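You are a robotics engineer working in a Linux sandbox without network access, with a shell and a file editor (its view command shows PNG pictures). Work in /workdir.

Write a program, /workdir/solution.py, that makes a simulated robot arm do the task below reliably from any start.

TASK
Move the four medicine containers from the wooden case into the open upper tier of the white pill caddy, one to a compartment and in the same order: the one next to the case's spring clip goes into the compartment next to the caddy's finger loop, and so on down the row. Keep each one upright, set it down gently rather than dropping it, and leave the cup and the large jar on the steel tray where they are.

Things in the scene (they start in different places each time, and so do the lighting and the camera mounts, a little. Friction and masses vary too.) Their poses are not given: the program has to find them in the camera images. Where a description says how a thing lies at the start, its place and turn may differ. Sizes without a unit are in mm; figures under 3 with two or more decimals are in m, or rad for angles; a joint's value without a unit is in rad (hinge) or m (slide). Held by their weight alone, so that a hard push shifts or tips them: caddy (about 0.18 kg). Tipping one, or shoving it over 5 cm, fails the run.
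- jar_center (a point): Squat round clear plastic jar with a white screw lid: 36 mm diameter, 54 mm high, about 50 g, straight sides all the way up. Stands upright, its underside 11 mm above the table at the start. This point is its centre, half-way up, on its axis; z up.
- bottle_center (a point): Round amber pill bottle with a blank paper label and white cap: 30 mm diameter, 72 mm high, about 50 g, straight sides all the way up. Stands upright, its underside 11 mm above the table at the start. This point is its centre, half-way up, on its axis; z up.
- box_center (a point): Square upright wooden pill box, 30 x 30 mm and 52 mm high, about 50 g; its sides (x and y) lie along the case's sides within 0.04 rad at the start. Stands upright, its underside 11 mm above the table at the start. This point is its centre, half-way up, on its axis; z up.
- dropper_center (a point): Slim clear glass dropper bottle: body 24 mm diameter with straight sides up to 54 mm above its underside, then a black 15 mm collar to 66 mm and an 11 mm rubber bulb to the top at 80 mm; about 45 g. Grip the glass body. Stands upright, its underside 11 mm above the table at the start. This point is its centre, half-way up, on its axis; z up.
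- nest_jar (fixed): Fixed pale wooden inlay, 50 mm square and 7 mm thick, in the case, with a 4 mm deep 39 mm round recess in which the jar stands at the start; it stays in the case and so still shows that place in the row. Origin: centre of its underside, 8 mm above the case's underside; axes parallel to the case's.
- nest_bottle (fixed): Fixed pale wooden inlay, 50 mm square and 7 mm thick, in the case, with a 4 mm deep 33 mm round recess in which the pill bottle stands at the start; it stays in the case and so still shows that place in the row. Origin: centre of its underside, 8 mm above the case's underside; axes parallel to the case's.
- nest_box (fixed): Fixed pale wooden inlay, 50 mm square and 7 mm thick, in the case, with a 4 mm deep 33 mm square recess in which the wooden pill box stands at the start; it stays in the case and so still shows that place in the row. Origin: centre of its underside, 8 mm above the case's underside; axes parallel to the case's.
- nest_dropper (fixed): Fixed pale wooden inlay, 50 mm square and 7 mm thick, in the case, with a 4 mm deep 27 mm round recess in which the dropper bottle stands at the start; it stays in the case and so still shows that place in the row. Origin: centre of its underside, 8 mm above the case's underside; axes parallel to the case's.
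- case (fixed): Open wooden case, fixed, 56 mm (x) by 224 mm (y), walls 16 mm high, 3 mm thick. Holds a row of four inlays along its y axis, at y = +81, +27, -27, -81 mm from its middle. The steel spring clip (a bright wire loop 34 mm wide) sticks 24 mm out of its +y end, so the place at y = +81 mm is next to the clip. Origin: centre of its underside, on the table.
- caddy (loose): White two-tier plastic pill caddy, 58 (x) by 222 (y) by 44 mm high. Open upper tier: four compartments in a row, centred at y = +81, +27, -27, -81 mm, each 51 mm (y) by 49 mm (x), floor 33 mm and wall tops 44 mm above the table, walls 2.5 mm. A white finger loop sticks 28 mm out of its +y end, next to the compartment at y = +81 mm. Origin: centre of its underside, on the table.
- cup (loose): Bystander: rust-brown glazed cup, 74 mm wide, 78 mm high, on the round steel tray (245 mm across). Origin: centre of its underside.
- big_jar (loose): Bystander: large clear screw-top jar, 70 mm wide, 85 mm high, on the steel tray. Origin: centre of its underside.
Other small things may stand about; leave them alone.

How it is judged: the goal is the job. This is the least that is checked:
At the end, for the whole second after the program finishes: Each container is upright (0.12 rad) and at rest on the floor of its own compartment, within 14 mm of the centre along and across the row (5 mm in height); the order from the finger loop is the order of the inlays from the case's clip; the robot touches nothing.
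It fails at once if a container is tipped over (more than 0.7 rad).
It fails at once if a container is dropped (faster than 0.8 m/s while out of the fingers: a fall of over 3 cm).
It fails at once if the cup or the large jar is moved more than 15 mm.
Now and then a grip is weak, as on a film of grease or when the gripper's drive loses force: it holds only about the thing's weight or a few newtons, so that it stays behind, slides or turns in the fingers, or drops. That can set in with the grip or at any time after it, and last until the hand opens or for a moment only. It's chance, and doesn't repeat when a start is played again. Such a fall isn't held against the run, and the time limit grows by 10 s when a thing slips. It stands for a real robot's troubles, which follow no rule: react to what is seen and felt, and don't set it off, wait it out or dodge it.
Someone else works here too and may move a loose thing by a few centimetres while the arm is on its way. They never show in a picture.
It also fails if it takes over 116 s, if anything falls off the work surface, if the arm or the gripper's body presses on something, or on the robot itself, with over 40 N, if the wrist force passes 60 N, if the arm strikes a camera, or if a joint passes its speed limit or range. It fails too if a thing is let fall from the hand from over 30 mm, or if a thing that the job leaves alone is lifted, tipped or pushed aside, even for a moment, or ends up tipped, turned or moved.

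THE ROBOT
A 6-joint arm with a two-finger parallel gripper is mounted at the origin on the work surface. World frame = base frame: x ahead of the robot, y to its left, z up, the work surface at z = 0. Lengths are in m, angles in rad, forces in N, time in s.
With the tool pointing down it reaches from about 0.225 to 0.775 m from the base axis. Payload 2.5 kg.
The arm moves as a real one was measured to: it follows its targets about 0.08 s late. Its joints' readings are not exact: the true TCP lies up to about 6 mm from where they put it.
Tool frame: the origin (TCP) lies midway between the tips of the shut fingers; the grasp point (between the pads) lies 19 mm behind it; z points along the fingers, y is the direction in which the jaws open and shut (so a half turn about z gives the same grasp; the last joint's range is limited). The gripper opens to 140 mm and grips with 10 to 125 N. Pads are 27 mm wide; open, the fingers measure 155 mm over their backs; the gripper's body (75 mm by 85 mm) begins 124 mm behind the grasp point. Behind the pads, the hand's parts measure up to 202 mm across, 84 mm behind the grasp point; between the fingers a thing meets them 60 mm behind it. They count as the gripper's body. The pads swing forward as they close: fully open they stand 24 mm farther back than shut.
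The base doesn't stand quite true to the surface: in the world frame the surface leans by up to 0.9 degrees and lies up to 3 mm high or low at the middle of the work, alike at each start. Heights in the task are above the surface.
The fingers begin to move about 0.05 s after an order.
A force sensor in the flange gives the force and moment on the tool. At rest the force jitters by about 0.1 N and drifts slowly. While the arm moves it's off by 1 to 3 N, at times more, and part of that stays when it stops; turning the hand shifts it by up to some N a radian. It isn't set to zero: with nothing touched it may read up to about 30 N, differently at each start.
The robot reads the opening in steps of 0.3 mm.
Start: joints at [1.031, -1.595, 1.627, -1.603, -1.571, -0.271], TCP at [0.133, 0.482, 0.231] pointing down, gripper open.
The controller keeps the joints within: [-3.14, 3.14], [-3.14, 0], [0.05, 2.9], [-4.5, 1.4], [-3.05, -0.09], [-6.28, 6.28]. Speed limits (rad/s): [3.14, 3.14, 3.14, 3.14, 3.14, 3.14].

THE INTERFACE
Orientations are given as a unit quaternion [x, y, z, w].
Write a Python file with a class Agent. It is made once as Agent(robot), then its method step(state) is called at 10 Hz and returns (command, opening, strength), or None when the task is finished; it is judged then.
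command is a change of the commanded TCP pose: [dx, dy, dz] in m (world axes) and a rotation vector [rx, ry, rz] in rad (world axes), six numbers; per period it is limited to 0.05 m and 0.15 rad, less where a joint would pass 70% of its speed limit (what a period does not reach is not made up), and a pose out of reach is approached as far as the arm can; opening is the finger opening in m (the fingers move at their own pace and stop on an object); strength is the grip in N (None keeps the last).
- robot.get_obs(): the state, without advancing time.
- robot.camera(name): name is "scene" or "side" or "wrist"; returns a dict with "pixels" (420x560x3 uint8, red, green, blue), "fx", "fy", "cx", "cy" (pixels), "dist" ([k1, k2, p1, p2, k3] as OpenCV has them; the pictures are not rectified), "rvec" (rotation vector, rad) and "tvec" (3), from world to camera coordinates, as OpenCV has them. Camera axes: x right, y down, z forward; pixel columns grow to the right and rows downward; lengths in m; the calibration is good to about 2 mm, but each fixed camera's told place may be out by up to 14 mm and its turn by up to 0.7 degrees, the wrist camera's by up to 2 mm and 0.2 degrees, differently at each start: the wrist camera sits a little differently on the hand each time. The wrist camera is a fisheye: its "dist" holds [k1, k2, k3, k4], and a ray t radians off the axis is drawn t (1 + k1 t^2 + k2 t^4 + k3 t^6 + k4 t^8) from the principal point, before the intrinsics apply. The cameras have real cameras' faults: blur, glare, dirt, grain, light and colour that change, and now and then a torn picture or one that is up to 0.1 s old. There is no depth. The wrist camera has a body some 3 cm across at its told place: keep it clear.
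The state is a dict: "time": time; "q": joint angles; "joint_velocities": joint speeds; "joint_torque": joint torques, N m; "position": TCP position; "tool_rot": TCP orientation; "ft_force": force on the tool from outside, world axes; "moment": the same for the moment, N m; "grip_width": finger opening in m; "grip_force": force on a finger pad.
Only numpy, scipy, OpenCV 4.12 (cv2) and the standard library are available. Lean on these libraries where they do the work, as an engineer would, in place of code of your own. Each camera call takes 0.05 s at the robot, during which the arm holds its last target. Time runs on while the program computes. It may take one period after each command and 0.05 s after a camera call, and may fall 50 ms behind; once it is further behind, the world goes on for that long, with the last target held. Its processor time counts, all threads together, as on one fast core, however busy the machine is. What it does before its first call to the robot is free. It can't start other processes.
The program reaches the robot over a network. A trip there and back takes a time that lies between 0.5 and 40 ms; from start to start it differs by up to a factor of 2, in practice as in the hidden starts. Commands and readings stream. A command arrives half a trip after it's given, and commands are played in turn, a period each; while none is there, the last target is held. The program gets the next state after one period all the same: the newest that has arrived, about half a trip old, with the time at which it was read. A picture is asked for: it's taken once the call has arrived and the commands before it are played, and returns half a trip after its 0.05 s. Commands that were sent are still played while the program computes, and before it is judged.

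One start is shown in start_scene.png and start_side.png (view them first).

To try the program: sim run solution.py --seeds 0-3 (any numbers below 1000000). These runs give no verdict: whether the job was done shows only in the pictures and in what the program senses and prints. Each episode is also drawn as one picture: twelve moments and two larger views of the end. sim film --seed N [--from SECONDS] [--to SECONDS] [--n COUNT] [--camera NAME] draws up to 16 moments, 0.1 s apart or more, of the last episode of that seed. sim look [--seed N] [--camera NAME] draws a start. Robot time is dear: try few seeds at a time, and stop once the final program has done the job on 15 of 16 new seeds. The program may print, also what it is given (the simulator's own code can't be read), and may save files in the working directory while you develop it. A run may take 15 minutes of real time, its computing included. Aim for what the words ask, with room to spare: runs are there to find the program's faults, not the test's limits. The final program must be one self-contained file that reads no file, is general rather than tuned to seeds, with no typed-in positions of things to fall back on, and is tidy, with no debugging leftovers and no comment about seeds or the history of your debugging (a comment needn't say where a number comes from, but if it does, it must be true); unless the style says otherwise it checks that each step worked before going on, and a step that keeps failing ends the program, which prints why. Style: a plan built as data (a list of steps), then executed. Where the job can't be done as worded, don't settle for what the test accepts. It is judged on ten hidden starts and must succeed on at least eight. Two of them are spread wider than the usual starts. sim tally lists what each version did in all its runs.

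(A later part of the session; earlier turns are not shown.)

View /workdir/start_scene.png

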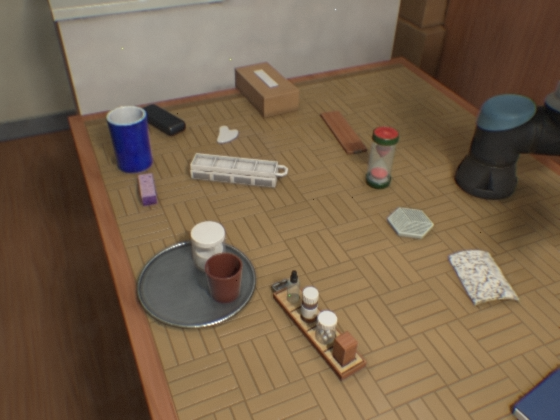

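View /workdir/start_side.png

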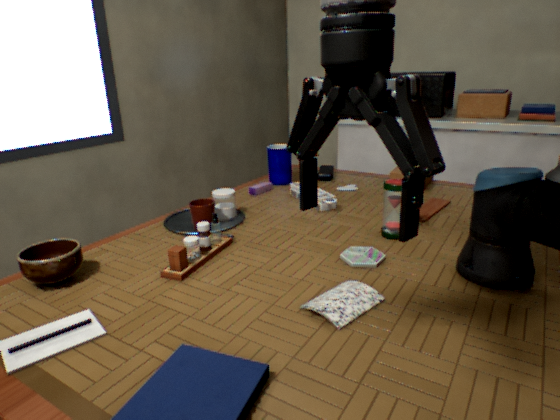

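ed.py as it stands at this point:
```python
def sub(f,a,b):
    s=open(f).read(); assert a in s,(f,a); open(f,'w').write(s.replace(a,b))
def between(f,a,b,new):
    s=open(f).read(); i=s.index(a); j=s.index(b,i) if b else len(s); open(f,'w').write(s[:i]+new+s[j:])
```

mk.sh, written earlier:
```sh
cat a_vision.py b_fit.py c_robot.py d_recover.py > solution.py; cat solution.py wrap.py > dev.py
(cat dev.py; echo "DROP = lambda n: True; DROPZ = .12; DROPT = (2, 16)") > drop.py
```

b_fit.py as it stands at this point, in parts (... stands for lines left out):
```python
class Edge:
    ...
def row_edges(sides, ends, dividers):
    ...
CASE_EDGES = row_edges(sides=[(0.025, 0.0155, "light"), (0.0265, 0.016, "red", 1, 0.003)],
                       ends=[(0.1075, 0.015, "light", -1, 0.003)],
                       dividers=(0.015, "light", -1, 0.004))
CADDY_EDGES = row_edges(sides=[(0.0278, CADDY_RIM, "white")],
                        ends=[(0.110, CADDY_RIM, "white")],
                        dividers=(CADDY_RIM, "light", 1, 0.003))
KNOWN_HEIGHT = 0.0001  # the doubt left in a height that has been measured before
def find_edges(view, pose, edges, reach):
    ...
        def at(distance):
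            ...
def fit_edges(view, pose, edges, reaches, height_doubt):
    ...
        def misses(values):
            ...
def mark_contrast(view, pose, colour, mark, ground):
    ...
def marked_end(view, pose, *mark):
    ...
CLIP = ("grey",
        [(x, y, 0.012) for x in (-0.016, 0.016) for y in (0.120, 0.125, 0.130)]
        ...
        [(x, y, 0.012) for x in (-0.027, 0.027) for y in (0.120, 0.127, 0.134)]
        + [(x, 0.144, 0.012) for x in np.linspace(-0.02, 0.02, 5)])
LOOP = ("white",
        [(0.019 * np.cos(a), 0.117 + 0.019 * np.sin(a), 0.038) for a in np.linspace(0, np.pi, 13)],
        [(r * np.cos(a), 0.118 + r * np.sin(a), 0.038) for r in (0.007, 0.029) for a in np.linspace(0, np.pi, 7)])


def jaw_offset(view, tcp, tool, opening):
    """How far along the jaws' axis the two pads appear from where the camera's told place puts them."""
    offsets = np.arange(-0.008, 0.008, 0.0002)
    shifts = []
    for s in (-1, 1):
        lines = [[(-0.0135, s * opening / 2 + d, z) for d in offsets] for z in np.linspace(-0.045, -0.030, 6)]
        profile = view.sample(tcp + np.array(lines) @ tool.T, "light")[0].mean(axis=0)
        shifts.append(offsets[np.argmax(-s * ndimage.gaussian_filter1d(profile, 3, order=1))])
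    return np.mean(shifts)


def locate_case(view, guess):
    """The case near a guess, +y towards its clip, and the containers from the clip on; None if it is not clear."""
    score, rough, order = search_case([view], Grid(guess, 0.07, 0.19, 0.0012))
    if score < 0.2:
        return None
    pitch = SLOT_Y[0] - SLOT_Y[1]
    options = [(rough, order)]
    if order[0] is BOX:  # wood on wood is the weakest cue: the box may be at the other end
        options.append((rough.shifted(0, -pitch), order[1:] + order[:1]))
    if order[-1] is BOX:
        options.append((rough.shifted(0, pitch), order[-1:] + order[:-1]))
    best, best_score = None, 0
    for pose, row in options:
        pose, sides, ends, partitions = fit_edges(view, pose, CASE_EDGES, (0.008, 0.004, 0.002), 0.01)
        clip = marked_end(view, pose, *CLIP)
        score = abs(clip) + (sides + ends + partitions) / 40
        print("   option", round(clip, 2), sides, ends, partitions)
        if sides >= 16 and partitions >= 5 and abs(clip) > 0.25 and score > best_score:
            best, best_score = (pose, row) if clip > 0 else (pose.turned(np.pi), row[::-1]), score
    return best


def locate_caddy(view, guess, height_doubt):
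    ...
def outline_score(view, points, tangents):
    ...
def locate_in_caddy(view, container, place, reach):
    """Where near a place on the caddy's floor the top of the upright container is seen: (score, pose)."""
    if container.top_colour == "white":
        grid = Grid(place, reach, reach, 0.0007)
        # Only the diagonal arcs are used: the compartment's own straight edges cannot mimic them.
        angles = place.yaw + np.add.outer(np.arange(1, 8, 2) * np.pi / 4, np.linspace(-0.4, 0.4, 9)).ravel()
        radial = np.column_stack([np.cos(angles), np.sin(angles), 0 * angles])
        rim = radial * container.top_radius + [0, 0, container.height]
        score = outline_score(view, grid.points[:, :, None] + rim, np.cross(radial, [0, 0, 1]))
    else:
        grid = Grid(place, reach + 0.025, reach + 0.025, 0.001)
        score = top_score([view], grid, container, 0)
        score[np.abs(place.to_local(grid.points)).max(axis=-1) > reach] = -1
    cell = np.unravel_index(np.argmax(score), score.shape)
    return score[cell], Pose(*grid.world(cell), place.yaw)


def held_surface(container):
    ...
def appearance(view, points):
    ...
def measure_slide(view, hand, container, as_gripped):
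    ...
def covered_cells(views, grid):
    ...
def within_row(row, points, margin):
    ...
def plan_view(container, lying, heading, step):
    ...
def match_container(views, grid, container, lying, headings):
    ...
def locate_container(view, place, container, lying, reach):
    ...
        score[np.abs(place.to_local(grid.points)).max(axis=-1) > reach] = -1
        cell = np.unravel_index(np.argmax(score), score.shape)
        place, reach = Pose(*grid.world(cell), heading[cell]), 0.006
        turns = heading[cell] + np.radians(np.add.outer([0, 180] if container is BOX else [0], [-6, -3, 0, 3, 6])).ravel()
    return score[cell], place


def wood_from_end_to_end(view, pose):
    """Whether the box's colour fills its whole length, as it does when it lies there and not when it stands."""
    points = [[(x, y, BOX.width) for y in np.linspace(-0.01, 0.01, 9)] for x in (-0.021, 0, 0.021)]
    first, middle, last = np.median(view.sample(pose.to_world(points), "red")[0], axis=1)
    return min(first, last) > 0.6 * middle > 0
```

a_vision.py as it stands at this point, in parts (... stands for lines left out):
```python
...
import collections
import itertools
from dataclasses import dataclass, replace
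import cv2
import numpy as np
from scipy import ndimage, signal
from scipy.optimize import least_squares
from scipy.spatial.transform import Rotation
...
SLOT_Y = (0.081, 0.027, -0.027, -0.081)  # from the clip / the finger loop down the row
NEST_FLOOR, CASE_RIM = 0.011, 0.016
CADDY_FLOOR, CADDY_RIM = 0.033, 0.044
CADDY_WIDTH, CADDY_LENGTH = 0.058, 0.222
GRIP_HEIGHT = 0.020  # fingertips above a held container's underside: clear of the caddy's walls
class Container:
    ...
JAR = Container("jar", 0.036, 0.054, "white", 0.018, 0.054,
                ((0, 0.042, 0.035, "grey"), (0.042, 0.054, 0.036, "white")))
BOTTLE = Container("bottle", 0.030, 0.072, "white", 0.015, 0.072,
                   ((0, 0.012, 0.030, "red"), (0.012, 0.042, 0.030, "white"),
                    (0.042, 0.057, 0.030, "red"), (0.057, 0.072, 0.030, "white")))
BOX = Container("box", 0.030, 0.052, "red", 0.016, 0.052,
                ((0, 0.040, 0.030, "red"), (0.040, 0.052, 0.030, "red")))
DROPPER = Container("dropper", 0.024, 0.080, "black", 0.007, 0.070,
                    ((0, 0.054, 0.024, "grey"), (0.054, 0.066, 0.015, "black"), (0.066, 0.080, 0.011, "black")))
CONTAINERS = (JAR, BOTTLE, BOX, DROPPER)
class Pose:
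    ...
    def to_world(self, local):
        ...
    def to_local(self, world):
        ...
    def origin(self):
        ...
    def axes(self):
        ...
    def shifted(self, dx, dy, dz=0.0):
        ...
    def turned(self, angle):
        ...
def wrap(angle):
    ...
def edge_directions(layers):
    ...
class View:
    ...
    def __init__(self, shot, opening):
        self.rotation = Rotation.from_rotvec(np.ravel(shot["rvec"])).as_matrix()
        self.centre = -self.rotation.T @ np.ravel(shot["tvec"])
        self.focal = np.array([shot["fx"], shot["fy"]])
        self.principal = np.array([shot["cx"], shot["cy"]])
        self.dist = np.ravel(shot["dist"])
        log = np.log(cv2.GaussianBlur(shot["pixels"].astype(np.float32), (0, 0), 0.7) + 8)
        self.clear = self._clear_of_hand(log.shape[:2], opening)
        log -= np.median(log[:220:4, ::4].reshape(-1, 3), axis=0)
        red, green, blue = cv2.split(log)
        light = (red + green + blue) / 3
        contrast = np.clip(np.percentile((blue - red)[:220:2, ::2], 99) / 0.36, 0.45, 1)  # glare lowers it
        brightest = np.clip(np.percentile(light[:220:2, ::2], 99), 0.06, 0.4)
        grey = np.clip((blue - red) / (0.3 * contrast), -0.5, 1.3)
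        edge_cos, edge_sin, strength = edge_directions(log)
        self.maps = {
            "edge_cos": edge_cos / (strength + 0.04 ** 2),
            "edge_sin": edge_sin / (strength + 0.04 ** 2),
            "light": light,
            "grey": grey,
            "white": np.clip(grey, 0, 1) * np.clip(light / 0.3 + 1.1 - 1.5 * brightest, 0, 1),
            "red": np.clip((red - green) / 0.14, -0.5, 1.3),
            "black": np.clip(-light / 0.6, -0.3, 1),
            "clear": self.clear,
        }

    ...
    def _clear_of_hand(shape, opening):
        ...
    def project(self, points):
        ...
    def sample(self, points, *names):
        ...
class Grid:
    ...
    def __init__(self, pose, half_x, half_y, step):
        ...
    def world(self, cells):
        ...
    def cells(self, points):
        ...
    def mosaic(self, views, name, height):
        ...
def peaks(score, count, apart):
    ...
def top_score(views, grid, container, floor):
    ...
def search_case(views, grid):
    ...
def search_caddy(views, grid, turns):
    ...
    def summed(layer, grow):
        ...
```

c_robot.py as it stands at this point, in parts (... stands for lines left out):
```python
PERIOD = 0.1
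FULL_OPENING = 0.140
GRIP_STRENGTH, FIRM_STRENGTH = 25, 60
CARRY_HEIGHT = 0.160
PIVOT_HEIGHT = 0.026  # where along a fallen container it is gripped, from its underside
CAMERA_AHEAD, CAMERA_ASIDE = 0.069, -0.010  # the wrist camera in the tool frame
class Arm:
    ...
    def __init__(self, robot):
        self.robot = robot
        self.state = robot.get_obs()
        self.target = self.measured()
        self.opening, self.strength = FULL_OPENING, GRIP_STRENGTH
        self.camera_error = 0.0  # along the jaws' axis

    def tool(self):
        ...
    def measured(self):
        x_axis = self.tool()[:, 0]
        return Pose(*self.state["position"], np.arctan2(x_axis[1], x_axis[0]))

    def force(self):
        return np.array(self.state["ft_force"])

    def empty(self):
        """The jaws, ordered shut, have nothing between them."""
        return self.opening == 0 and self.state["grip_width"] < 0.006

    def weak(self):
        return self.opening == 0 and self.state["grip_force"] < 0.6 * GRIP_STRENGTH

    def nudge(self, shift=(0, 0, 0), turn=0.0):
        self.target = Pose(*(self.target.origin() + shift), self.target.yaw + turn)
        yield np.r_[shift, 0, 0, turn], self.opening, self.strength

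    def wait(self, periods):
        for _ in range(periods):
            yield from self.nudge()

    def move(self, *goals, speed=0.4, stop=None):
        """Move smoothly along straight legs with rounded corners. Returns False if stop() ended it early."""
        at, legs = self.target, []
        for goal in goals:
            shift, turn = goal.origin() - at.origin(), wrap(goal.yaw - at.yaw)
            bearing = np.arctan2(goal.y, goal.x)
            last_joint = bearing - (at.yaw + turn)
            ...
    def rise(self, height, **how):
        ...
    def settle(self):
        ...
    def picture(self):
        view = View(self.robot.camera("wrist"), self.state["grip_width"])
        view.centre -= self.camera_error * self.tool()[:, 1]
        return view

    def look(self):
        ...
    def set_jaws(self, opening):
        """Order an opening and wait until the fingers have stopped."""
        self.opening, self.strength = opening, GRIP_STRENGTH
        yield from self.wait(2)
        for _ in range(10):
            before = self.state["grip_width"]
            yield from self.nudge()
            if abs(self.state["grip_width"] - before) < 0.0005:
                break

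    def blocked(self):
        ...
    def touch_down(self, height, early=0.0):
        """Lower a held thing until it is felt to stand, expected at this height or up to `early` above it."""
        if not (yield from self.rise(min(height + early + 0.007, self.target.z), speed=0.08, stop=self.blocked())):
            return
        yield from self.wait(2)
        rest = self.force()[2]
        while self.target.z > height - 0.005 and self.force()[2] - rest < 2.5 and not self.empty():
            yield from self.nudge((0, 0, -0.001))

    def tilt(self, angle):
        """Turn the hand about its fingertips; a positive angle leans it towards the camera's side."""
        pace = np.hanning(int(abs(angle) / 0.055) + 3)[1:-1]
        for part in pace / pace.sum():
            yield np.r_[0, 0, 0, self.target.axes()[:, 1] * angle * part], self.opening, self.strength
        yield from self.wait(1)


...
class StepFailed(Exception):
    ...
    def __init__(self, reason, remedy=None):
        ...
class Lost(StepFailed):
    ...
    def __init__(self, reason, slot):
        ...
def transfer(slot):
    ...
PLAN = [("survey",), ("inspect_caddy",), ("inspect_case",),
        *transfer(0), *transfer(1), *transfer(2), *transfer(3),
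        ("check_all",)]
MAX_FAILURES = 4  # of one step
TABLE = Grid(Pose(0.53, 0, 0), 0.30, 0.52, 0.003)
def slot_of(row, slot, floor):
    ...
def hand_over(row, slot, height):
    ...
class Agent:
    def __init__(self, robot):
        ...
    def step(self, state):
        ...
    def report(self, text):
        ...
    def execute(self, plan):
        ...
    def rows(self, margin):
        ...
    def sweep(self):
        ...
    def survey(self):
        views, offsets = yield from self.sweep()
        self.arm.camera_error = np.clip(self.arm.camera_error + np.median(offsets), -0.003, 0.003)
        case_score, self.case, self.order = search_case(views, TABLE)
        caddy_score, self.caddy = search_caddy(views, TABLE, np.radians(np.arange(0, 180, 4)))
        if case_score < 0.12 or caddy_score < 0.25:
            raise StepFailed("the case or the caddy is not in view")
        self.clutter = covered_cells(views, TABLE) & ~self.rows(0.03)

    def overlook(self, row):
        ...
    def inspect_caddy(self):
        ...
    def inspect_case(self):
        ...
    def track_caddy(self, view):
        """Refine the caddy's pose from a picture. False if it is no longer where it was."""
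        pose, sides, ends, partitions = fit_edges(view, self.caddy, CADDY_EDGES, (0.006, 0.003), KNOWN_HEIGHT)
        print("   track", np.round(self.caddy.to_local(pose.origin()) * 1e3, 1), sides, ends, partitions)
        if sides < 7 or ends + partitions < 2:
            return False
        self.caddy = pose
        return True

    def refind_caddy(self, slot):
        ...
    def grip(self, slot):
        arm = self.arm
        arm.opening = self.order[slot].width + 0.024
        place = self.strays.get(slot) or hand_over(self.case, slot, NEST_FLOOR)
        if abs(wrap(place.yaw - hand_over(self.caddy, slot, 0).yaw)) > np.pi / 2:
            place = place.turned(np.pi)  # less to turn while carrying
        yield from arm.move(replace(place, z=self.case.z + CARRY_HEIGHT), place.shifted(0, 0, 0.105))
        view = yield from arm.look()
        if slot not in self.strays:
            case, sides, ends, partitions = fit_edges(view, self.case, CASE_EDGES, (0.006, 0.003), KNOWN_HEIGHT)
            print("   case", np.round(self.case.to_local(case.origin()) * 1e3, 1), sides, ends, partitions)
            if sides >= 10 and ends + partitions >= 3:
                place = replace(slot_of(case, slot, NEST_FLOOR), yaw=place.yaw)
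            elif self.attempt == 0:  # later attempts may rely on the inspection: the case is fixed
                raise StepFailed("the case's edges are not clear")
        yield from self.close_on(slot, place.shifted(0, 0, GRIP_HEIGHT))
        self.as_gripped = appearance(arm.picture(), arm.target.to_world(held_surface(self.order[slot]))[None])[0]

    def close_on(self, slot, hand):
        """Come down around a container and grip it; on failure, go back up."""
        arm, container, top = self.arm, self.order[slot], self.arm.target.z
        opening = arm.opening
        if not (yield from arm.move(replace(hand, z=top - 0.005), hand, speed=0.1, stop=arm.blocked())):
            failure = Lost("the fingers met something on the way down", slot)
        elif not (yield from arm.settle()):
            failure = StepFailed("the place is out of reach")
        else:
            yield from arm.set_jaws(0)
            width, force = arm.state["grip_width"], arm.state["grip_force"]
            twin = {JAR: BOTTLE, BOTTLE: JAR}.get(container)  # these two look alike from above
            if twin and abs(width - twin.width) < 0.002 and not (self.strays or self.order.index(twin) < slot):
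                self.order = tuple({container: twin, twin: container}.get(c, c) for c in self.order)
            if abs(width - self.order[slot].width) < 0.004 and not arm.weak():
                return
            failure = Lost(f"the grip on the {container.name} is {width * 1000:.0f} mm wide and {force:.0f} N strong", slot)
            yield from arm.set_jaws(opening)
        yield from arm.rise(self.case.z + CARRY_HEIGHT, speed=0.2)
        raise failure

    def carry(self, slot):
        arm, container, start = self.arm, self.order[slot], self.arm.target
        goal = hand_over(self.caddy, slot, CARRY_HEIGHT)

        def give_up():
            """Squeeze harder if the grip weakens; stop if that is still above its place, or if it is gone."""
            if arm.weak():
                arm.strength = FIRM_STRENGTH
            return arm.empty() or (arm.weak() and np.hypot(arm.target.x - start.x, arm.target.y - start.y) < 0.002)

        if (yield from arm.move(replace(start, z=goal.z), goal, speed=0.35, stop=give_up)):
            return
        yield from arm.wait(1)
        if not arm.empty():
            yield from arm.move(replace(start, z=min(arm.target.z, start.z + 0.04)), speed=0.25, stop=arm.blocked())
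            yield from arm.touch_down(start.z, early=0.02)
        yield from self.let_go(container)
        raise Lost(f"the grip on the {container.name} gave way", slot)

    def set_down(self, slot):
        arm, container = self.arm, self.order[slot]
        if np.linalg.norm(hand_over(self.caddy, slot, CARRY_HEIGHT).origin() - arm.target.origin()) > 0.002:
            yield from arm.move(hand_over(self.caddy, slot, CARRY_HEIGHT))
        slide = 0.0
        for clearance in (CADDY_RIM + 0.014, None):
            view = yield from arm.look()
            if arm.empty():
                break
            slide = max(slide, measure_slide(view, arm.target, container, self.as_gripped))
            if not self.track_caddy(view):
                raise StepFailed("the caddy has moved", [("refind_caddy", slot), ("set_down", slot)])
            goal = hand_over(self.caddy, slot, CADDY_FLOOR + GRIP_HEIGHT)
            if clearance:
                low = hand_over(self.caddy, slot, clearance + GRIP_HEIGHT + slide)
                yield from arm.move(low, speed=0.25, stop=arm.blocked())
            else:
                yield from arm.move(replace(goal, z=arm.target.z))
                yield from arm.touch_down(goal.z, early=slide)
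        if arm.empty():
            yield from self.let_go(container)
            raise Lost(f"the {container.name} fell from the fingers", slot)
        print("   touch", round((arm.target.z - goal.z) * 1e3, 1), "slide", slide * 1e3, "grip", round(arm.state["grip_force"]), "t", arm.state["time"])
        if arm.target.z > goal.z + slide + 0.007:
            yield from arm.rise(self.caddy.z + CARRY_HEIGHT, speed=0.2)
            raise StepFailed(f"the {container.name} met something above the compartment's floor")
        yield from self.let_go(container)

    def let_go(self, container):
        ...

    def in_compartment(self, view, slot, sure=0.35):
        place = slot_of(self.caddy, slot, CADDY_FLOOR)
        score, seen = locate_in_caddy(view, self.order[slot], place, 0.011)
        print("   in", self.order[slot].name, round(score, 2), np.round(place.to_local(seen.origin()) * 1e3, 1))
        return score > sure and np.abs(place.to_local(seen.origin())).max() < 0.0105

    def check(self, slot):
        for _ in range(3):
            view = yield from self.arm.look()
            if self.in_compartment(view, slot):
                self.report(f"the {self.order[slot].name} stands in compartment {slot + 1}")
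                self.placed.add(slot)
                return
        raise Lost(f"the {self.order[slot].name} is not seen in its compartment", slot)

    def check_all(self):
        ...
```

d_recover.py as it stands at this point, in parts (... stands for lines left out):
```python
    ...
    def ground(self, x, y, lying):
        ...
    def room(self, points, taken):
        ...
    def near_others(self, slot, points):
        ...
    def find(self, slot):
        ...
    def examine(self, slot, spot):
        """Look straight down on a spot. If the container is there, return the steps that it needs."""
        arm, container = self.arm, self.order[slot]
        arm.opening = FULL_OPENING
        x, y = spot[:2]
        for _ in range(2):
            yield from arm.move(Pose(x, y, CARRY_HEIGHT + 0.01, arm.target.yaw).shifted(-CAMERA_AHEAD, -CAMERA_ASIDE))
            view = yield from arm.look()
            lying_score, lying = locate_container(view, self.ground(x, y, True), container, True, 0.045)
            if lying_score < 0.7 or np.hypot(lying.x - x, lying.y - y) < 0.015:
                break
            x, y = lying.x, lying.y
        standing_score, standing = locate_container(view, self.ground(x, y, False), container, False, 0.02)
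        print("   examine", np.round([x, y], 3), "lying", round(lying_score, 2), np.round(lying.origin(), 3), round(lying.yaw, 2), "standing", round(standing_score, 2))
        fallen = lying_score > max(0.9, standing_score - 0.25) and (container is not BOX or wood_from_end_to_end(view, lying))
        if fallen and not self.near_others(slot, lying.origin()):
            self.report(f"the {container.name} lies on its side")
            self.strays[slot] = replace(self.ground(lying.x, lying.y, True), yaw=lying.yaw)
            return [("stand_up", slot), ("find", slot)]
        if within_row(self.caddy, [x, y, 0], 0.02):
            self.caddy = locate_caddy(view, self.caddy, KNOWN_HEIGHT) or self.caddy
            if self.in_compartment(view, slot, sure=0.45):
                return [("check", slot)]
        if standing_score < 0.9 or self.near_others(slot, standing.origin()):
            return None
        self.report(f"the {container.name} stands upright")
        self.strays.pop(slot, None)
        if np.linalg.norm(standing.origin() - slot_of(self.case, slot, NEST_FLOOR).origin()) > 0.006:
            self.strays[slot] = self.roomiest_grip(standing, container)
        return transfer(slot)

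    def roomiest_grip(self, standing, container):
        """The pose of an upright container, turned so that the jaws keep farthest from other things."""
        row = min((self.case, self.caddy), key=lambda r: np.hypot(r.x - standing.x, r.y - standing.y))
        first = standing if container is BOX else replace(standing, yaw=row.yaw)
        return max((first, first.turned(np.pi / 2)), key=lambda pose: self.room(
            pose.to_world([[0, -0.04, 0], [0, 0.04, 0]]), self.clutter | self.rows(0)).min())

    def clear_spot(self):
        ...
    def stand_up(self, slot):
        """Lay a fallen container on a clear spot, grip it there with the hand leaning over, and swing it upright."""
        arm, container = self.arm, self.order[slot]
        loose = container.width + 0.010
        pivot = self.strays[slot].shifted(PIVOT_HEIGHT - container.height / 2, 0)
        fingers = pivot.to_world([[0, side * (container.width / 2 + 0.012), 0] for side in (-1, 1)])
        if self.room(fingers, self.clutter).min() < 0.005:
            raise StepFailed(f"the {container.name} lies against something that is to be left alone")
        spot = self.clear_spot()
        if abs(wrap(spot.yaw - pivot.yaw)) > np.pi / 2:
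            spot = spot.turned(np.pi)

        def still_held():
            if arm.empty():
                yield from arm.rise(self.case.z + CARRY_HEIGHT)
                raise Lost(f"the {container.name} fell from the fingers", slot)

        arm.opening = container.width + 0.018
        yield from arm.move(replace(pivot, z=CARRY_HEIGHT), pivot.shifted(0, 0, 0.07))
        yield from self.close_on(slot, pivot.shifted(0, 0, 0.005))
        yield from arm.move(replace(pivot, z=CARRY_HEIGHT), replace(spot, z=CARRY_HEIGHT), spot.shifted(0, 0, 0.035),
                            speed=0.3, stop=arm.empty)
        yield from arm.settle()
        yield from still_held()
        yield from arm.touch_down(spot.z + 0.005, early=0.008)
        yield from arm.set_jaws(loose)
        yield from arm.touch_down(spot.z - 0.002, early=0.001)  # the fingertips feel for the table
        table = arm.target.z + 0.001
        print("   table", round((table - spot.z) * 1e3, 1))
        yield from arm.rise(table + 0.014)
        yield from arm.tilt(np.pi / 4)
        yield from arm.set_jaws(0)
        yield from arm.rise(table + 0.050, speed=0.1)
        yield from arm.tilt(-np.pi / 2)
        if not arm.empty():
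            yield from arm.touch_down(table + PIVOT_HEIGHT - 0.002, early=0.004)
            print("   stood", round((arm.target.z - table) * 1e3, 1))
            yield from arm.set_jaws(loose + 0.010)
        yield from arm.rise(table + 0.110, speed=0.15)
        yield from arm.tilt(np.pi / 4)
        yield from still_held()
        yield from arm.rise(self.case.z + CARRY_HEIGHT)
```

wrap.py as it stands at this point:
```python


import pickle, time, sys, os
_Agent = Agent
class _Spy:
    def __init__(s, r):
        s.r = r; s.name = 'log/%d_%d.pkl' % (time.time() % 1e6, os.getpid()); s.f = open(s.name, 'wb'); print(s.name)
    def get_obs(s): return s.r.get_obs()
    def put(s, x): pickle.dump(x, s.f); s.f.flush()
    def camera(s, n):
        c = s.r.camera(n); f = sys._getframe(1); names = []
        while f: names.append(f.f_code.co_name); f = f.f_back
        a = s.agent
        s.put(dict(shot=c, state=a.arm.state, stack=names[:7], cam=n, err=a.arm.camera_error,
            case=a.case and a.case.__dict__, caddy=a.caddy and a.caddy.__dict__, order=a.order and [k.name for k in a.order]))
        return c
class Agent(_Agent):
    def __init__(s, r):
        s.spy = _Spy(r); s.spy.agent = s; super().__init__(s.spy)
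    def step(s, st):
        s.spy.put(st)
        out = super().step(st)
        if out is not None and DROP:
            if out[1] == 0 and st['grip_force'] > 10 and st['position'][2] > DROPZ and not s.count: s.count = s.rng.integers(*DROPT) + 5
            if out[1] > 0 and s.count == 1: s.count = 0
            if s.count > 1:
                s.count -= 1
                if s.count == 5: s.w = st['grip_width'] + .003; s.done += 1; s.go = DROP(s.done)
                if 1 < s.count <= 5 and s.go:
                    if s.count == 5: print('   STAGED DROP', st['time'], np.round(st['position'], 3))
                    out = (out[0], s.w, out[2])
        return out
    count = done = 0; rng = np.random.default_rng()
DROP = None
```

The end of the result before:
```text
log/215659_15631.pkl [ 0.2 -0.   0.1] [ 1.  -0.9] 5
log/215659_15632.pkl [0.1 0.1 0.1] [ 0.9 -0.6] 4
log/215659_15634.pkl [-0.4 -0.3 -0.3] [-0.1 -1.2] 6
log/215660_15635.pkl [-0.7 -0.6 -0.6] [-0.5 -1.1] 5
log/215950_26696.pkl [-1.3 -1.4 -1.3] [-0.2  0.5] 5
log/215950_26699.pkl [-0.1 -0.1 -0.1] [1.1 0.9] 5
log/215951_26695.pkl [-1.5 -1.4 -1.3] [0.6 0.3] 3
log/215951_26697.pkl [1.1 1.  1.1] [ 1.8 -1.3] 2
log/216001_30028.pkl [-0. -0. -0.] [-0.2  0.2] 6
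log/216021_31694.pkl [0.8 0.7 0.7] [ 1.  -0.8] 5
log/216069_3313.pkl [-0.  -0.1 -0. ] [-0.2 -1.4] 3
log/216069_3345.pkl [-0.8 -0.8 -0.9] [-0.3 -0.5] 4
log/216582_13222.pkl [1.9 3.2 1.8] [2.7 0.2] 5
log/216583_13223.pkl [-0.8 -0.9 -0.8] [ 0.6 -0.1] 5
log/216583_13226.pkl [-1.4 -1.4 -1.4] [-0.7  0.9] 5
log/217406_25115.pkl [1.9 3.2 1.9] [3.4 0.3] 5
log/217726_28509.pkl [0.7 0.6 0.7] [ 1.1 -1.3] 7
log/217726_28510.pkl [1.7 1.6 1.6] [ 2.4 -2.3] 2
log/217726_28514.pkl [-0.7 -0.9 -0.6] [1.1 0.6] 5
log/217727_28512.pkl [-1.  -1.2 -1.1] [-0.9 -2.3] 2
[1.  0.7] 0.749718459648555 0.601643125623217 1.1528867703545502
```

```bash
cd /workdir; python3 - <<'E'
from ed import *
between('b_fit.py','def jaw_offset','def locate_case','''def pad_offset(view, tcp, tool, opening):
    """How far, in the tool frame, the wide-open pads appear from where the camera's told place puts them."""
    offsets = np.arange(-0.007, 0.007, 0.0002)

    def edge(starts, direction):
        lines = np.array(starts)[:, None] + np.outer(offsets, direction)
        profile = view.sample(tcp + lines @ tool.T, "light")[0].mean(axis=0)
        return offsets[np.argmax(ndimage.gaussian_filter1d(profile, 3, order=1))] * np.array(direction)

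    found = []
    for side in (-1, 1):
        tip = [(0.0128, side * (opening / 2 + y), -0.024) for y in np.linspace(0.001, 0.005, 5)]
        face = [(-0.0135, side * opening / 2, z) for z in np.linspace(-0.045, -0.030, 6)]
        found.append(edge(tip, (1, 0, 0)) + edge(face, (0, -side, 0)))
    return np.mean(found, axis=0)


''')
between('b_fit.py','\n\ndef wood_from',None,'''

def washed_out(view, place):
    """Whether a compartment is so overexposed that a white lid would not show in it."""
    return view.sample(Grid(place, 0.02, 0.02, 0.002).points + [0, 0, 0.05], "clipped")[0].mean() > 0.4
''')
sub('b_fit.py','''        score = top_score([view], grid, container, 0)
''','''        score = top_score([view], grid, replace(container, top_colour="wood") if container is BOX else container, 0)
''')
sub('a_vision.py','''            "clear": self.clear,
''','''            "wood": np.clip(1 - grey, 0, 1),
            "clipped": np.float32(light > np.percentile(light[::4, ::4], 99.7) - 0.04),
            "clear": self._clear_of_hand(light.shape, opening),
''')
sub('a_vision.py','''        self.clear = self._clear_of_hand(log.shape[:2], opening)
''','')
sub('c_robot.py','jaw_offset(','pad_offset(')
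sub('c_robot.py','self.camera_error = 0.0  # along the jaws\' axis','self.holding = False\n        self.camera_error = np.zeros(3)  # in the tool frame')
sub('c_robot.py','self.camera_error * self.tool()[:, 1]','self.tool() @ self.camera_error')
sub('c_robot.py','np.median(offsets), -0.003, 0.003)','np.median(offsets, axis=0), -0.0035, 0.0035)')
between('c_robot.py','    def empty','    def wait','''    def empty(self):
        """What the jaws held is gone."""
        return self.holding and self.state["grip_width"] < 0.006

    def weak(self):
        return self.holding and self.state["grip_force"] < 0.6 * GRIP_STRENGTH

    def command(self, shift, rotation):
        if self.weak():
            self.strength = FIRM_STRENGTH
        return np.r_[shift, rotation], self.opening, self.strength

    def nudge(self, shift=(0, 0, 0), turn=0.0):
        self.target = Pose(*(self.target.origin() + shift), self.target.yaw + turn)
        yield self.command(shift, (0, 0, turn))

''')
sub('c_robot.py','self.opening, self.strength = opening, GRIP_STRENGTH','self.opening, self.strength, self.holding = opening, GRIP_STRENGTH, False')
sub('c_robot.py','''< 0.0005:
                break
''','''< 0.0005:
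                break
        self.holding = opening == 0
''')
sub('c_robot.py','yield np.r_[0, 0, 0, self.target.axes()[:, 1] * angle * part], self.opening, self.strength','yield self.command((0, 0, 0), self.target.axes()[:, 1] * angle * part)')
between('c_robot.py','    def close_on','            twin =','''    def close_on(self, slot, hand, feel=0.0):
        """Come down around a container, slowly for the last `feel` metres, and grip it."""
        arm, container, opening = self.arm, self.order[slot], self.arm.opening
        blocked = arm.blocked()
        free = yield from arm.move(replace(hand, z=arm.target.z), hand.shifted(0, 0, feel), speed=0.12, stop=blocked)
        if free and feel:
            free = yield from arm.move(hand, speed=0.02, stop=blocked)
        if not free:
            failure = Lost("the fingers met something on the way down", slot)
        elif not (yield from arm.settle()):
            failure = StepFailed("the place is out of reach")
        else:
            yield from arm.set_jaws(0)
            width, force = arm.state["grip_width"], arm.state["grip_force"]
''')
sub('c_robot.py','''        yield from self.close_on(slot, place.shifted(0, 0, GRIP_HEIGHT))
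''','''        feel = self.order[slot].height - GRIP_HEIGHT + 0.006 if slot in self.strays else 0.0
        yield from self.close_on(slot, place.shifted(0, 0, GRIP_HEIGHT), feel)
''')
sub('c_robot.py','''            if abs(width - self.order[slot].width) < 0.004 and not arm.weak():
''','''            if abs(width - self.order[slot].width) < 0.004:
''')
sub('c_robot.py','width, force = arm.state["grip_width"], arm.state["grip_force"]','width = arm.state["grip_width"]')
sub('c_robot.py','f"the grip on the {container.name} is {width * 1000:.0f} mm wide and {force:.0f} N strong"','f"the jaws shut to {width * 1000:.0f} mm, which is not the {container.name}\'s width"')
between('c_robot.py','        def give_up','    def set_down','''        def failing():
            """It is gone, or the grip weakens while it can still be put straight back."""
            return arm.empty() or (arm.weak() and np.hypot(arm.target.x - start.x, arm.target.y - start.y) < 0.002)

        if (yield from arm.move(replace(start, z=goal.z), goal, speed=0.3, stop=failing)):
            return
        if not arm.empty():
            yield from arm.move(replace(start, z=min(arm.target.z, start.z + 0.05)), speed=0.3, stop=arm.blocked())
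            slide = measure_slide((yield from arm.look()), arm.target, container, self.as_gripped)
            yield from arm.touch_down(start.z, early=slide + 0.005)
        fell = arm.empty()
        yield from self.let_go(container)
        if fell:
            raise Lost(f"the {container.name} slipped from the fingers", slot)
        raise StepFailed(f"the grip weakened, so the {container.name} was put back", [("grip", slot), ("carry", slot)])

''')
sub('c_robot.py','''        if not (yield from self.rise(min(height + early + 0.007, self.target.z), speed=0.08, stop=self.blocked())):
            return
''','''        near = height + early + 0.007
        if self.empty() or (self.target.z > near and not (yield from self.rise(near, speed=0.08, stop=self.blocked()))):
            return
''')
sub('c_robot.py','(0.006, 0.003), KNOWN_HEIGHT)\n        print("   track','(0.007, 0.003), KNOWN_HEIGHT)\n        print("   track')
between('c_robot.py','    def check(self',None,'''    def confirmed(self, view, slot):
        """Seen in its compartment; where glare hides its white lid, the felt set-down has to do."""
        hidden = self.order[slot].top_colour == "white" and washed_out(view, slot_of(self.caddy, slot, CADDY_FLOOR))
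        print("   hidden", hidden)
        return self.in_compartment(view, slot) or hidden

    def check(self, slot):
        for _ in range(3):
            if self.confirmed((yield from self.arm.look()), slot):
                self.report(f"the {self.order[slot].name} stands in compartment {slot + 1}")
                self.placed.add(slot)
                return
        raise Lost(f"the {self.order[slot].name} is not seen in its compartment", slot)

    def check_all(self):
        view = yield from self.overlook(self.caddy)
        self.caddy = locate_caddy(view, self.caddy, KNOWN_HEIGHT) or self.caddy
        missing = [slot for slot in range(4) if not self.confirmed(view, slot)]
        if missing:
            raise StepFailed("not seen in place: " + ", ".join(self.order[slot].name for slot in missing),
                             [("find", slot) for slot in missing] + [("check_all",)] if self.attempt == 2 else None)

''')
between('d_recover.py','        for _ in range(2):','    def roomiest','''        for last in (False, True):
            yield from arm.move(Pose(x, y, CARRY_HEIGHT + 0.01, arm.target.yaw).shifted(-CAMERA_AHEAD, -CAMERA_ASIDE))
            view = yield from arm.look()
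            standing_score, standing = locate_container(view, self.ground(x, y, False), container, False, 0.02)
            lying_score, lying = locate_container(view, self.ground(x, y, True), container, True, 0.04)
            print("   examine", np.round([x, y], 3), "lying", round(lying_score, 2), np.round(lying.origin(), 3), round(lying.yaw, 2), "standing", round(standing_score, 2))
            off_nest = np.linalg.norm(standing.origin() - slot_of(self.case, slot, NEST_FLOOR).origin())
            if off_nest < 0.005 and standing_score > max(0.7, lying_score - 0.25):
                self.report(f"the {container.name} stands in its nest")
                self.strays.pop(slot, None)
                return transfer(slot)
            if last or lying_score < max(0.8, standing_score - 0.3) or np.hypot(lying.x - x, lying.y - y) < 0.015:
                break
            x, y = lying.x, lying.y
        if lying_score > max(1.0, standing_score) and not self.near_others(slot, lying.origin()):
            self.report(f"the {container.name} lies on its side")
            self.strays[slot] = replace(self.ground(lying.x, lying.y, True), yaw=lying.yaw)
            return [("stand_up", slot), ("find", slot)]
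        if within_row(self.caddy, [x, y, 0], 0.02):
            self.caddy = locate_caddy(view, self.caddy, KNOWN_HEIGHT) or self.caddy
            if self.in_compartment(view, slot, sure=0.45):
                return [("check", slot)]
        if standing_score > 1.15 and not self.near_others(slot, standing.origin()):
            self.report(f"the {container.name} stands upright")
            self.strays[slot] = self.roomiest_grip(standing, container)
            return transfer(slot)
        return None

''')
sub('d_recover.py','''                yield from arm.rise(self.case.z + CARRY_HEIGHT)
                raise''','''                yield from self.let_go(container)
                raise''')
sub('d_recover.py','pivot.shifted(0, 0, 0.07))','pivot.shifted(0, 0, 0.105))')
sub('d_recover.py','pivot.shifted(0, 0, 0.005))','pivot.shifted(0, 0, 0.005), feel=container.width)')
sub('d_recover.py','''        yield from arm.tilt(np.pi / 4)
        yield from still_held()
        yield from arm.rise(self.case.z + CARRY_HEIGHT)
''','''        yield from arm.tilt(np.pi / 4)
        yield from still_held()
        yield from arm.rise(self.case.z + CARRY_HEIGHT)
''')
sub('d_recover.py','''        yield from arm.settle()
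        yield from still_held()
''','''        yield from still_held()
        yield from arm.settle()
''')
sub('mk.sh','n in (1, 5)','n == 2')
sub('wrap.py','err=a.arm.camera_error','err=np.array(a.arm.camera_error)')
E
sh mk.sh; sim run dev.py --seeds 24 | cut -c1-200;  sim run dev.py --seeds 31-37 | cut -c1-200 | grep -v "option\|hidden"
```

```text
seed 24: ran (120.24 s, 6.83 s of it while the program computed)
  peaks (forces smoothed over 0.04 s; joint_speed as a share of its limit): {'wrist_N': 41.76, 'joint_speed': 0.55}; upsets: ['caddy was moved 35 mm at 5.2 s']
  printed:
    log/218214_4065.pkl
       option -0.75 44 7 12
       option -0.14 30 10 9
      7.3 s: order from the clip: box, dropper, bottle, jar
       case [ 0.9 -0.2 -0. ] 29 5 6
       track [ 3.1  2.1 -0. ] 20 5 4
       track [ 0.8  0.6 -0. ] 16 0 8
       touch -1.0 slide 0.0 grip 26 t 16.1833
       hidden False
       in box 0.27 [ 2. -7.  0.]
       hidden False
       in box 0.22 [ 3. -7.  0.]
       hidden False
       in box 0.24 [ 2. -7.  0.]
     18.0 s: check 0 failed: the box is not seen in its compartment
       examine [0.44  0.142] lying 0.74 [0.449 0.145 0.05 ] 0.58 standing 0.92
       in box 0.48 [1. 3. 0.]
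       hidden False
       in box 0.15 [2. 4. 0.]
       hidden False
       in box 0.38 [1. 3. 0.]
     19.8 s: the box stands in compartment 1
       case [-0.2 -1.1 -0. ] 28 6 10
     26.7 s: carry 1 failed: the grip weakened, so the dropper was put back
       case [-0.1 -1.  -0. ] 25 6 9
       track [-1.7 -1.2 -0. ] 14 5 2
       track [ 0.4  0.1 -0. ] 12 5 8
       touch 0.0 slide 1.0 grip 26 t 34.6833
       hidden False
       in dropper 0.84 [-1.  0.  0.]
     36.0 s: the dropper stands in compartment 2
       case [-0.5 -1.9 -0. ] 28 10 10
       track [-2.8 -1.2 -0. ] 14 2 5
       track [-0.5  0.3 -0. ] 7 2 7
       touch 1.0 slide 0.0 grip 26 t 45.9417
       hidden True
       in bottle 0.39 [-2.8  4.9  0. ]
     47.2 s: the bottle stands in compartment 3
       case [-1.3 -2.8 -0. ] 17 5 10
       track [-0.8 -1.1 -0. ] 20 1 10
       track [ 0.6  0.1 -0. ] 14 0 8
       touch 3.0 slide 0.0 grip 25 t 56.6
       hidden True
       in jar 0.22 [-1.4  1.4  0. ]
     57.9 s: the jar stands in compartment 4
       hidden False
       in box 0.24 [ 1. 11.  0.]
       hidden False
       in dropper 0.87 [-0.  1.  0.]
       hidden True
       in bottle 0.48 [-2.1  0.   0. ]
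       hidden True
       in jar 0.31 [-2.1  2.1  0. ]
     62.0 s: check_all failed: not seen in place: box
       hidden False
       in box 0.06 [-3. -0.  0.]
       hidden False
       in dropper 0.06 [ 11. -11.   0.]
       hidden True
       in bottle 0.19 [-3.5  5.6  0. ]
       hidden True
       in jar 0.08 [-1.4  0.7  0. ]
     62.5 s: check_all failed: not seen in place: box, dropper
       hidden False
       in box 0.06 [1. 9. 0.]
       hidden False
       in dropper 0.04 [11.  1.  0.]
       hidden True
       in bottle 0.22 [ -7.  -10.5   0. ]
       hidden True
       in jar 0.09 [ 7.  11.2  0. ]
     63.5 s: check_all failed: not seen in place: box, dropper
       examine [0.289 0.257] lying 0.59 [0.325 0.263 0.007] 4.66 standing 0.53
       examine [0.44  0.138] lying 1.04 [0.436 0.142 0.007] 2.15 standing 1.5
       in box 0.1 [3. 9. 0.]
     70.8 s: the box stands upright
     76.9 s: grip 0 failed: the fingers met something on the way down
       examine [0.442 0.142] lying 0.66 [0.442 0.139 0.007] 3.67 standing 0.71
       in box 0.16 [ 9. -1.  0.]
       examine [0.443 0.141] lying 1.24 [0.437 0.142 0.007] 2.15 standing 1.54
       in box 0.09 [-4.  0.  0.]
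     85.0 s: the box stands upright
     91.1 s: grip 0 failed: the fingers met something on the way down
       examine [0.441 0.142] lying 0.7 [0.464 0.105 0.007] 2.15 standing 0.59
       in box 0.12 [ 9. -1.  0.]
       examine [0.443 0.141] lying 1.06 [0.437 0.143 0.007] 2.15 standing 1.46
       in box 0.11 [ 2. -6.  0.]
     99.1 s: the box stands upright
    105.0 s: grip 0 failed: the fingers met something on the way down
       examine [0.442 0.142] lying 0.65 [0.443 0.14  0.007] 3.72 standing 0.67
       in box 0.15 [ 9. -1.  0.]
       examine [0.443 0.141] lying 1.08 [0.438 0.142 0.007] 2.15 standing 1.51
       in box 0.11 [ 2. -6.  0.]
    113.0 s: the box stands upright
    118.9 s: grip 0 failed: the fingers met something on the way down
    118.9 s: giving up, as this step keeps failing
seed 24 drawn, picture: /workdir/pics/film_33_24.png
1 run
seed 31: ran (54.54 s, 0.48 s of it while the program computed)
  peaks (forces smoothed over 0.04 s; joint_speed as a share of its limit): {'wrist_N': 12.78, 'joint_speed': 0.54}; upsets: ['caddy was moved 18 mm at 5.3 s']
  printed:
    log/218489_7543.pkl
      7.4 s: order from the clip: dropper, box, bottle, jar
       case [ 1.4  0.7 -0. ] 34 5 8
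       track [-0.   0.8 -0. ] 20 5 12
       track [ 0.9 -0.6 -0. ] 15 0 12
       touch -0.0 slide 1.0 grip 26 t 16.6
       in dropper 0.77 [0. 1. 0.]
     17.9 s: the dropper stands in compartment 1
       case [ 0.5  0.  -0. ] 46 7 8
       track [-2.   0.6 -0. ] 14 5 8
       track [ 0.9 -0.6 -0. ] 12 5 8
       touch 1.0 slide 0.0 grip 26 t 26.6667
       in box 0.63 [0. 0. 0.]
     28.0 s: the box stands in compartment 2
       case [-0.7 -0.4  0. ] 30 10 10
       track [-1.7 -0.6 -0. ] 14 5 8
       track [ 0.1 -0.2 -0. ] 11 5 7
       touch 2.0 slide 0.0 grip 25 t 39.625
       in bottle 0.57 [-0.7  2.1  0. ]
     40.9 s: the bottle stands in compartment 3
       case [-1.7 -1.3 -0. ] 28 5 10
       track [-1.3  0.2  0. ] 19 5 11
       track [ 0.6  0.1 -0. ] 15 0 10
       touch 3.0 slide 0.0 grip 25 t 49.9833
       in jar 0.64 [-1.4  1.4  0. ]
     51.3 s: the jar stands in compartment 4
       in dropper 0.86 [-0. -1.  0.]
       in box 0.71 [-1.  1.  0.]
       in bottle 0.72 [ 0.  -0.7  0. ]
       in jar 0.75 [-0.7  2.1  0. ]
     53.1 s: done: all four containers stand in the caddy
seed 32: ran (52.87 s, 0.3 s of it while the program computed)
  peaks (forces smoothed over 0.04 s; joint_speed as a share of its limit): {'wrist_N': 10.54, 'joint_speed': 0.54}
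  printed:
    log/218489_7542.pkl
      7.3 s: order from the clip: bottle, dropper, jar, box
       case [-0.2  1.6 -0. ] 30 5 6
       track [2.3 0.2 0. ] 20 5 12
       track [-0.7  0.3  0. ] 16 0 8
       touch 2.0 slide 0.0 grip 25 t 16.475
       in bottle 0.6 [ 0.7 -1.4  0. ]
     17.8 s: the bottle stands in compartment 1
       case [-0.5  1.1  0. ] 24 6 9
       track [-0.3 -0.6 -0. ] 14 5 8
       track [-0.6  0.5  0. ] 12 5 4
       touch 1.0 slide 0.0 grip 26 t 26.7333
       in dropper 0.95 [-0. -2.  0.]
     28.0 s: the dropper stands in compartment 2
       case [-0.7  1.   0. ] 36 5 10
       track [-0.9 -1.4 -0. ] 13 5 8
       track [-0.9  0.5 -0. ] 10 3 4
       touch -0.0 slide 1.0 grip 25 t 37.8
       in jar 0.66 [-0.   2.1  0. ]
     39.1 s: the jar stands in compartment 3
       case [-1.2  0.6  0. ] 26 5 8
       track [-0.1 -0.7 -0. ] 17 3 12
       track [-1.   0.5 -0. ] 11 0 8
       touch -1.0 slide 1.0 grip 25 t 48.3583
       in box 0.48 [1. 7. 0.]
     49.7 s: the box stands in compartment 4
       in bottle 0.68 [-0.   0.7  0. ]
       in dropper 0.94 [ 0. -1.  0.]
       in jar 0.51 [ 0.7 -0.7  0. ]
       in box 0.53 [-2.  2.  0.]
     51.5 s: done: all four containers stand in the caddy
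seed 33: ran (66.51 s, 0.4 s of it while the program computed)
  peaks (forces smoothed over 0.04 s; joint_speed as a share of its limit): {'wrist_N': 13.38, 'joint_speed': 0.6}; upsets: ['caddy was moved 18 mm at 5.5 s']
  printed:
    log/218489_7545.pkl
      7.9 s: order from the clip: box, dropper, jar, bottle
       case [-0.4  1.5 -0. ] 30 5 9
       track [ 1.5 -0.2 -0. ] 20 5 10
       track [-0.6 -0.7 -0. ] 14 0 11
       touch 3.0 slide 0.0 grip 25 t 17.5333
       in box 0.6 [ 2. -7.  0.]
     18.8 s: the box stands in compartment 1
       case [-0.8  1.2 -0. ] 28 8 10
     25.3 s: carry 1 failed: the grip weakened, so the dropper was put back
       case [-0.8  1.2 -0. ] 28 8 10
       track [-0.1 -0.2 -0. ] 14 5 8
       track [-0.6 -0.1 -0. ] 11 5 8
       touch 5.0 slide 3.0 grip 64 t 33.65
       in dropper 0.92 [ 1. -1.  0.]
     35.0 s: the dropper stands in compartment 2
       case [-0.9  1.1  0. ] 37 10 11
       track [-0.8 -1.1  0. ] 14 5 8
       track [-0.4 -0.2  0. ] 12 5 6
       touch -0.0 slide 1.0 grip 26 t 44.7083
       in jar 0.69 [0.7 2.1 0. ]
     46.0 s: the jar stands in compartment 3
       case [-1.4  0.9  0. ] 30 5 10
     52.8 s: carry 3 failed: the grip weakened, so the bottle was put back
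       case [-1.4  0.9  0. ] 30 5 10
       track [-0.2 -0.3  0. ] 20 2 7
       track [-0.7 -0.1 -0. ] 15 0 8
       touch -1.0 slide 1.0 grip 25 t 61.3167
       in bottle 0.61 [0.7 1.4 0. ]
     62.6 s: the bottle stands in compartment 4
       in box 0.59 [  1. -11.   0.]
       in dropper 0.91 [ 1. -1.  0.]
       in jar 0.46 [-1.4  0.7  0. ]
       in bottle 0.66 [-0.   0.7  0. ]
     64.5 s: check_all failed: not seen in place: box
       in box 0.6 [  1. -10.   0.]
       in dropper 0.94 [ 1. -1.  0.]
       in jar 0.41 [-1.4  1.4  0. ]
       in bottle 0.69 [0.  1.4 0. ]
     65.1 s: done: all four containers stand in the caddy
seed 34: ran (56.54 s, 0.28 s of it while the program computed)
  peaks (forces smoothed over 0.04 s; joint_speed as a share of its limit): {'wrist_N': 12.93, 'joint_speed': 0.57}
  printed:
    log/218489_7546.pkl
      7.3 s: order from the clip: bottle, jar, box, dropper
       case [0.8 1.5 0. ] 42 7 12
       track [ 1.2  2.6 -0. ] 18 5 12
       track [ 0.6  0.1 -0. ] 16 0 8
       touch -2.0 slide 0.0 grip 26 t 17.75
       in bottle 0.7 [-0.7 -2.1  0. ]
     19.1 s: the bottle stands in compartment 1
       case [-0.4  1.1  0. ] 37 10 10
       track [-1.3 -0.7 -0. ] 14 5 8
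       track [ 0.5  0.3 -0. ] 12 5 4
       touch -1.0 slide 0.0 grip 25 t 29.6167
       in jar 0.75 [-0.7 -2.1  0. ]
     30.9 s: the jar stands in compartment 2
       case [-1.3  0.   0. ] 34 9 10
       track [-1.6 -1.6 -0. ] 12 5 8
       track [ 0.5  0.1 -0. ] 12 4 4
       touch -1.0 slide 0.0 grip 26 t 40.975
       in box 0.6 [-1. -0.  0.]
     42.3 s: the box stands in compartment 3
       case [-2.6 -0.2  0. ] 29 9 12
       track [-1.2 -0.5 -0. ] 20 2 11
       track [ 0.3  0.2 -0. ] 16 0 8
       touch -0.0 slide 1.0 grip 27 t 52.0417
       in dropper 0.92 [-2.  2.  0.]
     53.3 s: the dropper stands in compartment 4
       in bottle 0.57 [-0.7 -2.1  0. ]
       in jar 0.55 [-0.  -0.7  0. ]
       in box 0.59 [-1. -0.  0.]
       in dropper 0.88 [-1.  3.  0.]
     55.2 s: done: all four containers stand in the caddy
seed 35: ran (55.52 s, 0.53 s of it while the program computed)
  peaks (forces smoothed over 0.04 s; joint_speed as a share of its limit): {'wrist_N': 13.1, 'joint_speed': 0.44}; upsets: ['caddy was moved 22 mm at 2.0 s']
  printed:
    log/218632_12860.pkl
      8.0 s: order from the clip: box, jar, bottle, dropper
       case [ 0.7  3.  -0. ] 27 6 12
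       track [0.  3.9 0. ] 18 5 12
       track [ 0.3  0.6 -0. ] 16 0 8
       touch 1.0 slide 0.0 grip 26 t 17.5917
       in box 0.5 [-1. -2.  0.]
     18.9 s: the box stands in compartment 1
       case [-0.3  2.3 -0. ] 30 10 10
       track [-0.9 -1.1  0. ] 14 5 8
       track [ 0.2  0.5 -0. ] 12 5 4
       touch 1.0 slide 0.0 grip 25 t 28.25
       in jar 0.41 [-0.7 -2.1  0. ]
     29.6 s: the jar stands in compartment 2
       case [-3.1  0.5 -0. ] 23 10 10
       track [-1.9 -2.6 -0. ] 12 5 3
       track [ 0. -0. -0.] 11 3 4
       touch 1.0 slide 0.0 grip 25 t 39.9083
       in bottle 0.52 [-2.1  4.2  0. ]
     41.2 s: the bottle stands in compartment 3
       case [-2.2 -0.1 -0. ] 33 10 12
       track [-0.6 -0.6 -0. ] 20 2 7
       track [ 0.2  0.8 -0. ] 16 0 6
       touch 1.0 slide 0.0 grip 26 t 50.4667
       in dropper 0.88 [-2.  1.  0.]
     51.8 s: the dropper stands in compartment 4
       in box 0.5 [-1. 11.  0.]
       in jar 0.68 [-1.4 -0.7  0. ]
       in bottle 0.58 [-2.8 -1.4  0. ]
       in dropper 0.84 [-1.  1.  0.]
     53.6 s: check_all failed: not seen in place: box
       in box 0.49 [-1. -6.  0.]
       in jar 0.67 [-1.4  0.   0. ]
       in bottle 0.67 [-1.4 -0.7  0. ]
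       in dropper 0.89 [-1.  1.  0.]
     54.2 s: done: all four containers stand in the caddy
seed 36: ran (55.96 s, 0.62 s of it while the program computed)
  peaks (forces smoothed over 0.04 s; joint_speed as a share of its limit): {'wrist_N': 15.37, 'joint_speed': 0.55}
  printed:
    log/218637_13023.pkl
      7.4 s: order from the clip: jar, box, bottle, dropper
       case [ 0.8 -1.8 -0. ] 33 5 4
       track [1.8 3.  0. ] 20 5 11
       track [ 0.6  0.4 -0. ] 16 0 11
       touch -1.0 slide 1.0 grip 22 t 17.8
       in jar 0.47 [-0.7 -1.4  0. ]
     19.1 s: the jar stands in compartment 1
       case [ 0.1 -2.2 -0. ] 39 5 8
       track [-1.3 -1.  -0. ] 14 5 8
       track [ 0.4  0.4 -0. ] 12 5 4
       touch -1.0 slide 0.0 grip 26 t 29.1583
       in box 0.48 [-2.  3.  0.]
     30.5 s: the box stands in compartment 2
       case [ 0.1 -2.3  0. ] 34 10 10
       track [-2.3 -2.1 -0. ] 14 5 4
       track [ 0.5  0.4 -0. ] 11 4 4
       touch -1.0 slide 1.0 grip 26 t 41.1167
       in bottle 0.51 [-2.8  4.9  0. ]
     42.4 s: the bottle stands in compartment 3
       case [-0.5 -2.8  0. ] 20 5 12
       track [-1.2 -0.7 -0. ] 20 1 10
       track [ 0.4  0.8 -0. ] 15 0 10
       touch -1.0 slide 0.0 grip 16 t 51.375
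       in dropper 0.95 [-2.  2.  0.]
     52.7 s: the dropper stands in compartment 4
       in jar 0.67 [-0.  -0.7  0. ]
       in box 0.63 [-1. -0.  0.]
       in bottle 0.56 [-0.7 -0.   0. ]
       in dropper 0.91 [-1.  2.  0.]
     54.5 s: done: all four containers stand in the caddy
seed 37: ran (53.9 s, 0.66 s of it while the program computed)
  peaks (forces smoothed over 0.04 s; joint_speed as a share of its limit): {'wrist_N': 17.87, 'joint_speed': 0.5}
  printed:
    log/218640_13125.pkl
      7.6 s: order from the clip: jar, dropper, bottle, box
       case [ 1.  -0.7  0. ] 29 5 5
       track [1.6 2.4 0. ] 18 5 8
       track [0.8 0.7 0. ] 16 0 7
       touch -0.0 slide 25.0 grip 25 t 17.7583
       in jar 0.24 [ 8.4 -8.4  0. ]
     19.1 s: the jar stands in compartment 1
       case [ 0. -1. -0.] 28 5 10
       track [-1.8 -1.2  0. ] 14 5 8
       track [ 0.6 -0.1  0. ] 12 5 4
       touch 1.0 slide 1.0 grip 26 t 27.7167
       in dropper 0.84 [-1.  1.  0.]
     29.0 s: the dropper stands in compartment 2
       case [-0.5 -1.2 -0. ] 36 10 10
       track [-2.3 -1.4 -0. ] 14 3 8
       track [ 0.5 -0.9 -0. ] 12 3 4
       touch 2.0 slide 0.0 grip 26 t 38.775
       in bottle 0.49 [-2.8  4.2  0. ]
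     40.1 s: the bottle stands in compartment 3
       case [-1.5 -1.5 -0. ] 26 5 12
       track [-1.5 -0.  -0. ] 19 2 12
       track [ 0.5 -0.2 -0. ] 15 0 6
       touch 4.0 slide 0.0 grip 25 t 49.325
       in box 0.51 [-2.  9.  0.]
     50.6 s: the box stands in compartment 4
       in jar 0.56 [0. 0. 0.]
       in dropper 0.89 [-1.  1.  0.]
       in bottle 0.71 [ 0.  -0.7  0. ]
       in box 0.58 [-1. 10.  0.]
     52.5 s: done: all four containers stand in the caddy
seed 31 drawn, picture: /workdir/pics/film_40_31.png
seed 32 drawn, picture: /workdir/pics/film_40_32.png
seed 33 drawn, picture: /workdir/pics/film_40_33.png
seed 34 drawn, picture: /workdir/pics/film_40_34.png
seed 35 drawn, picture: /workdir/pics/film_40_35.png
seed 36 drawn, picture: /workdir/pics/film_40_36.png
seed 37 drawn, picture: /workdir/pics/film_40_37.png
7 run
```

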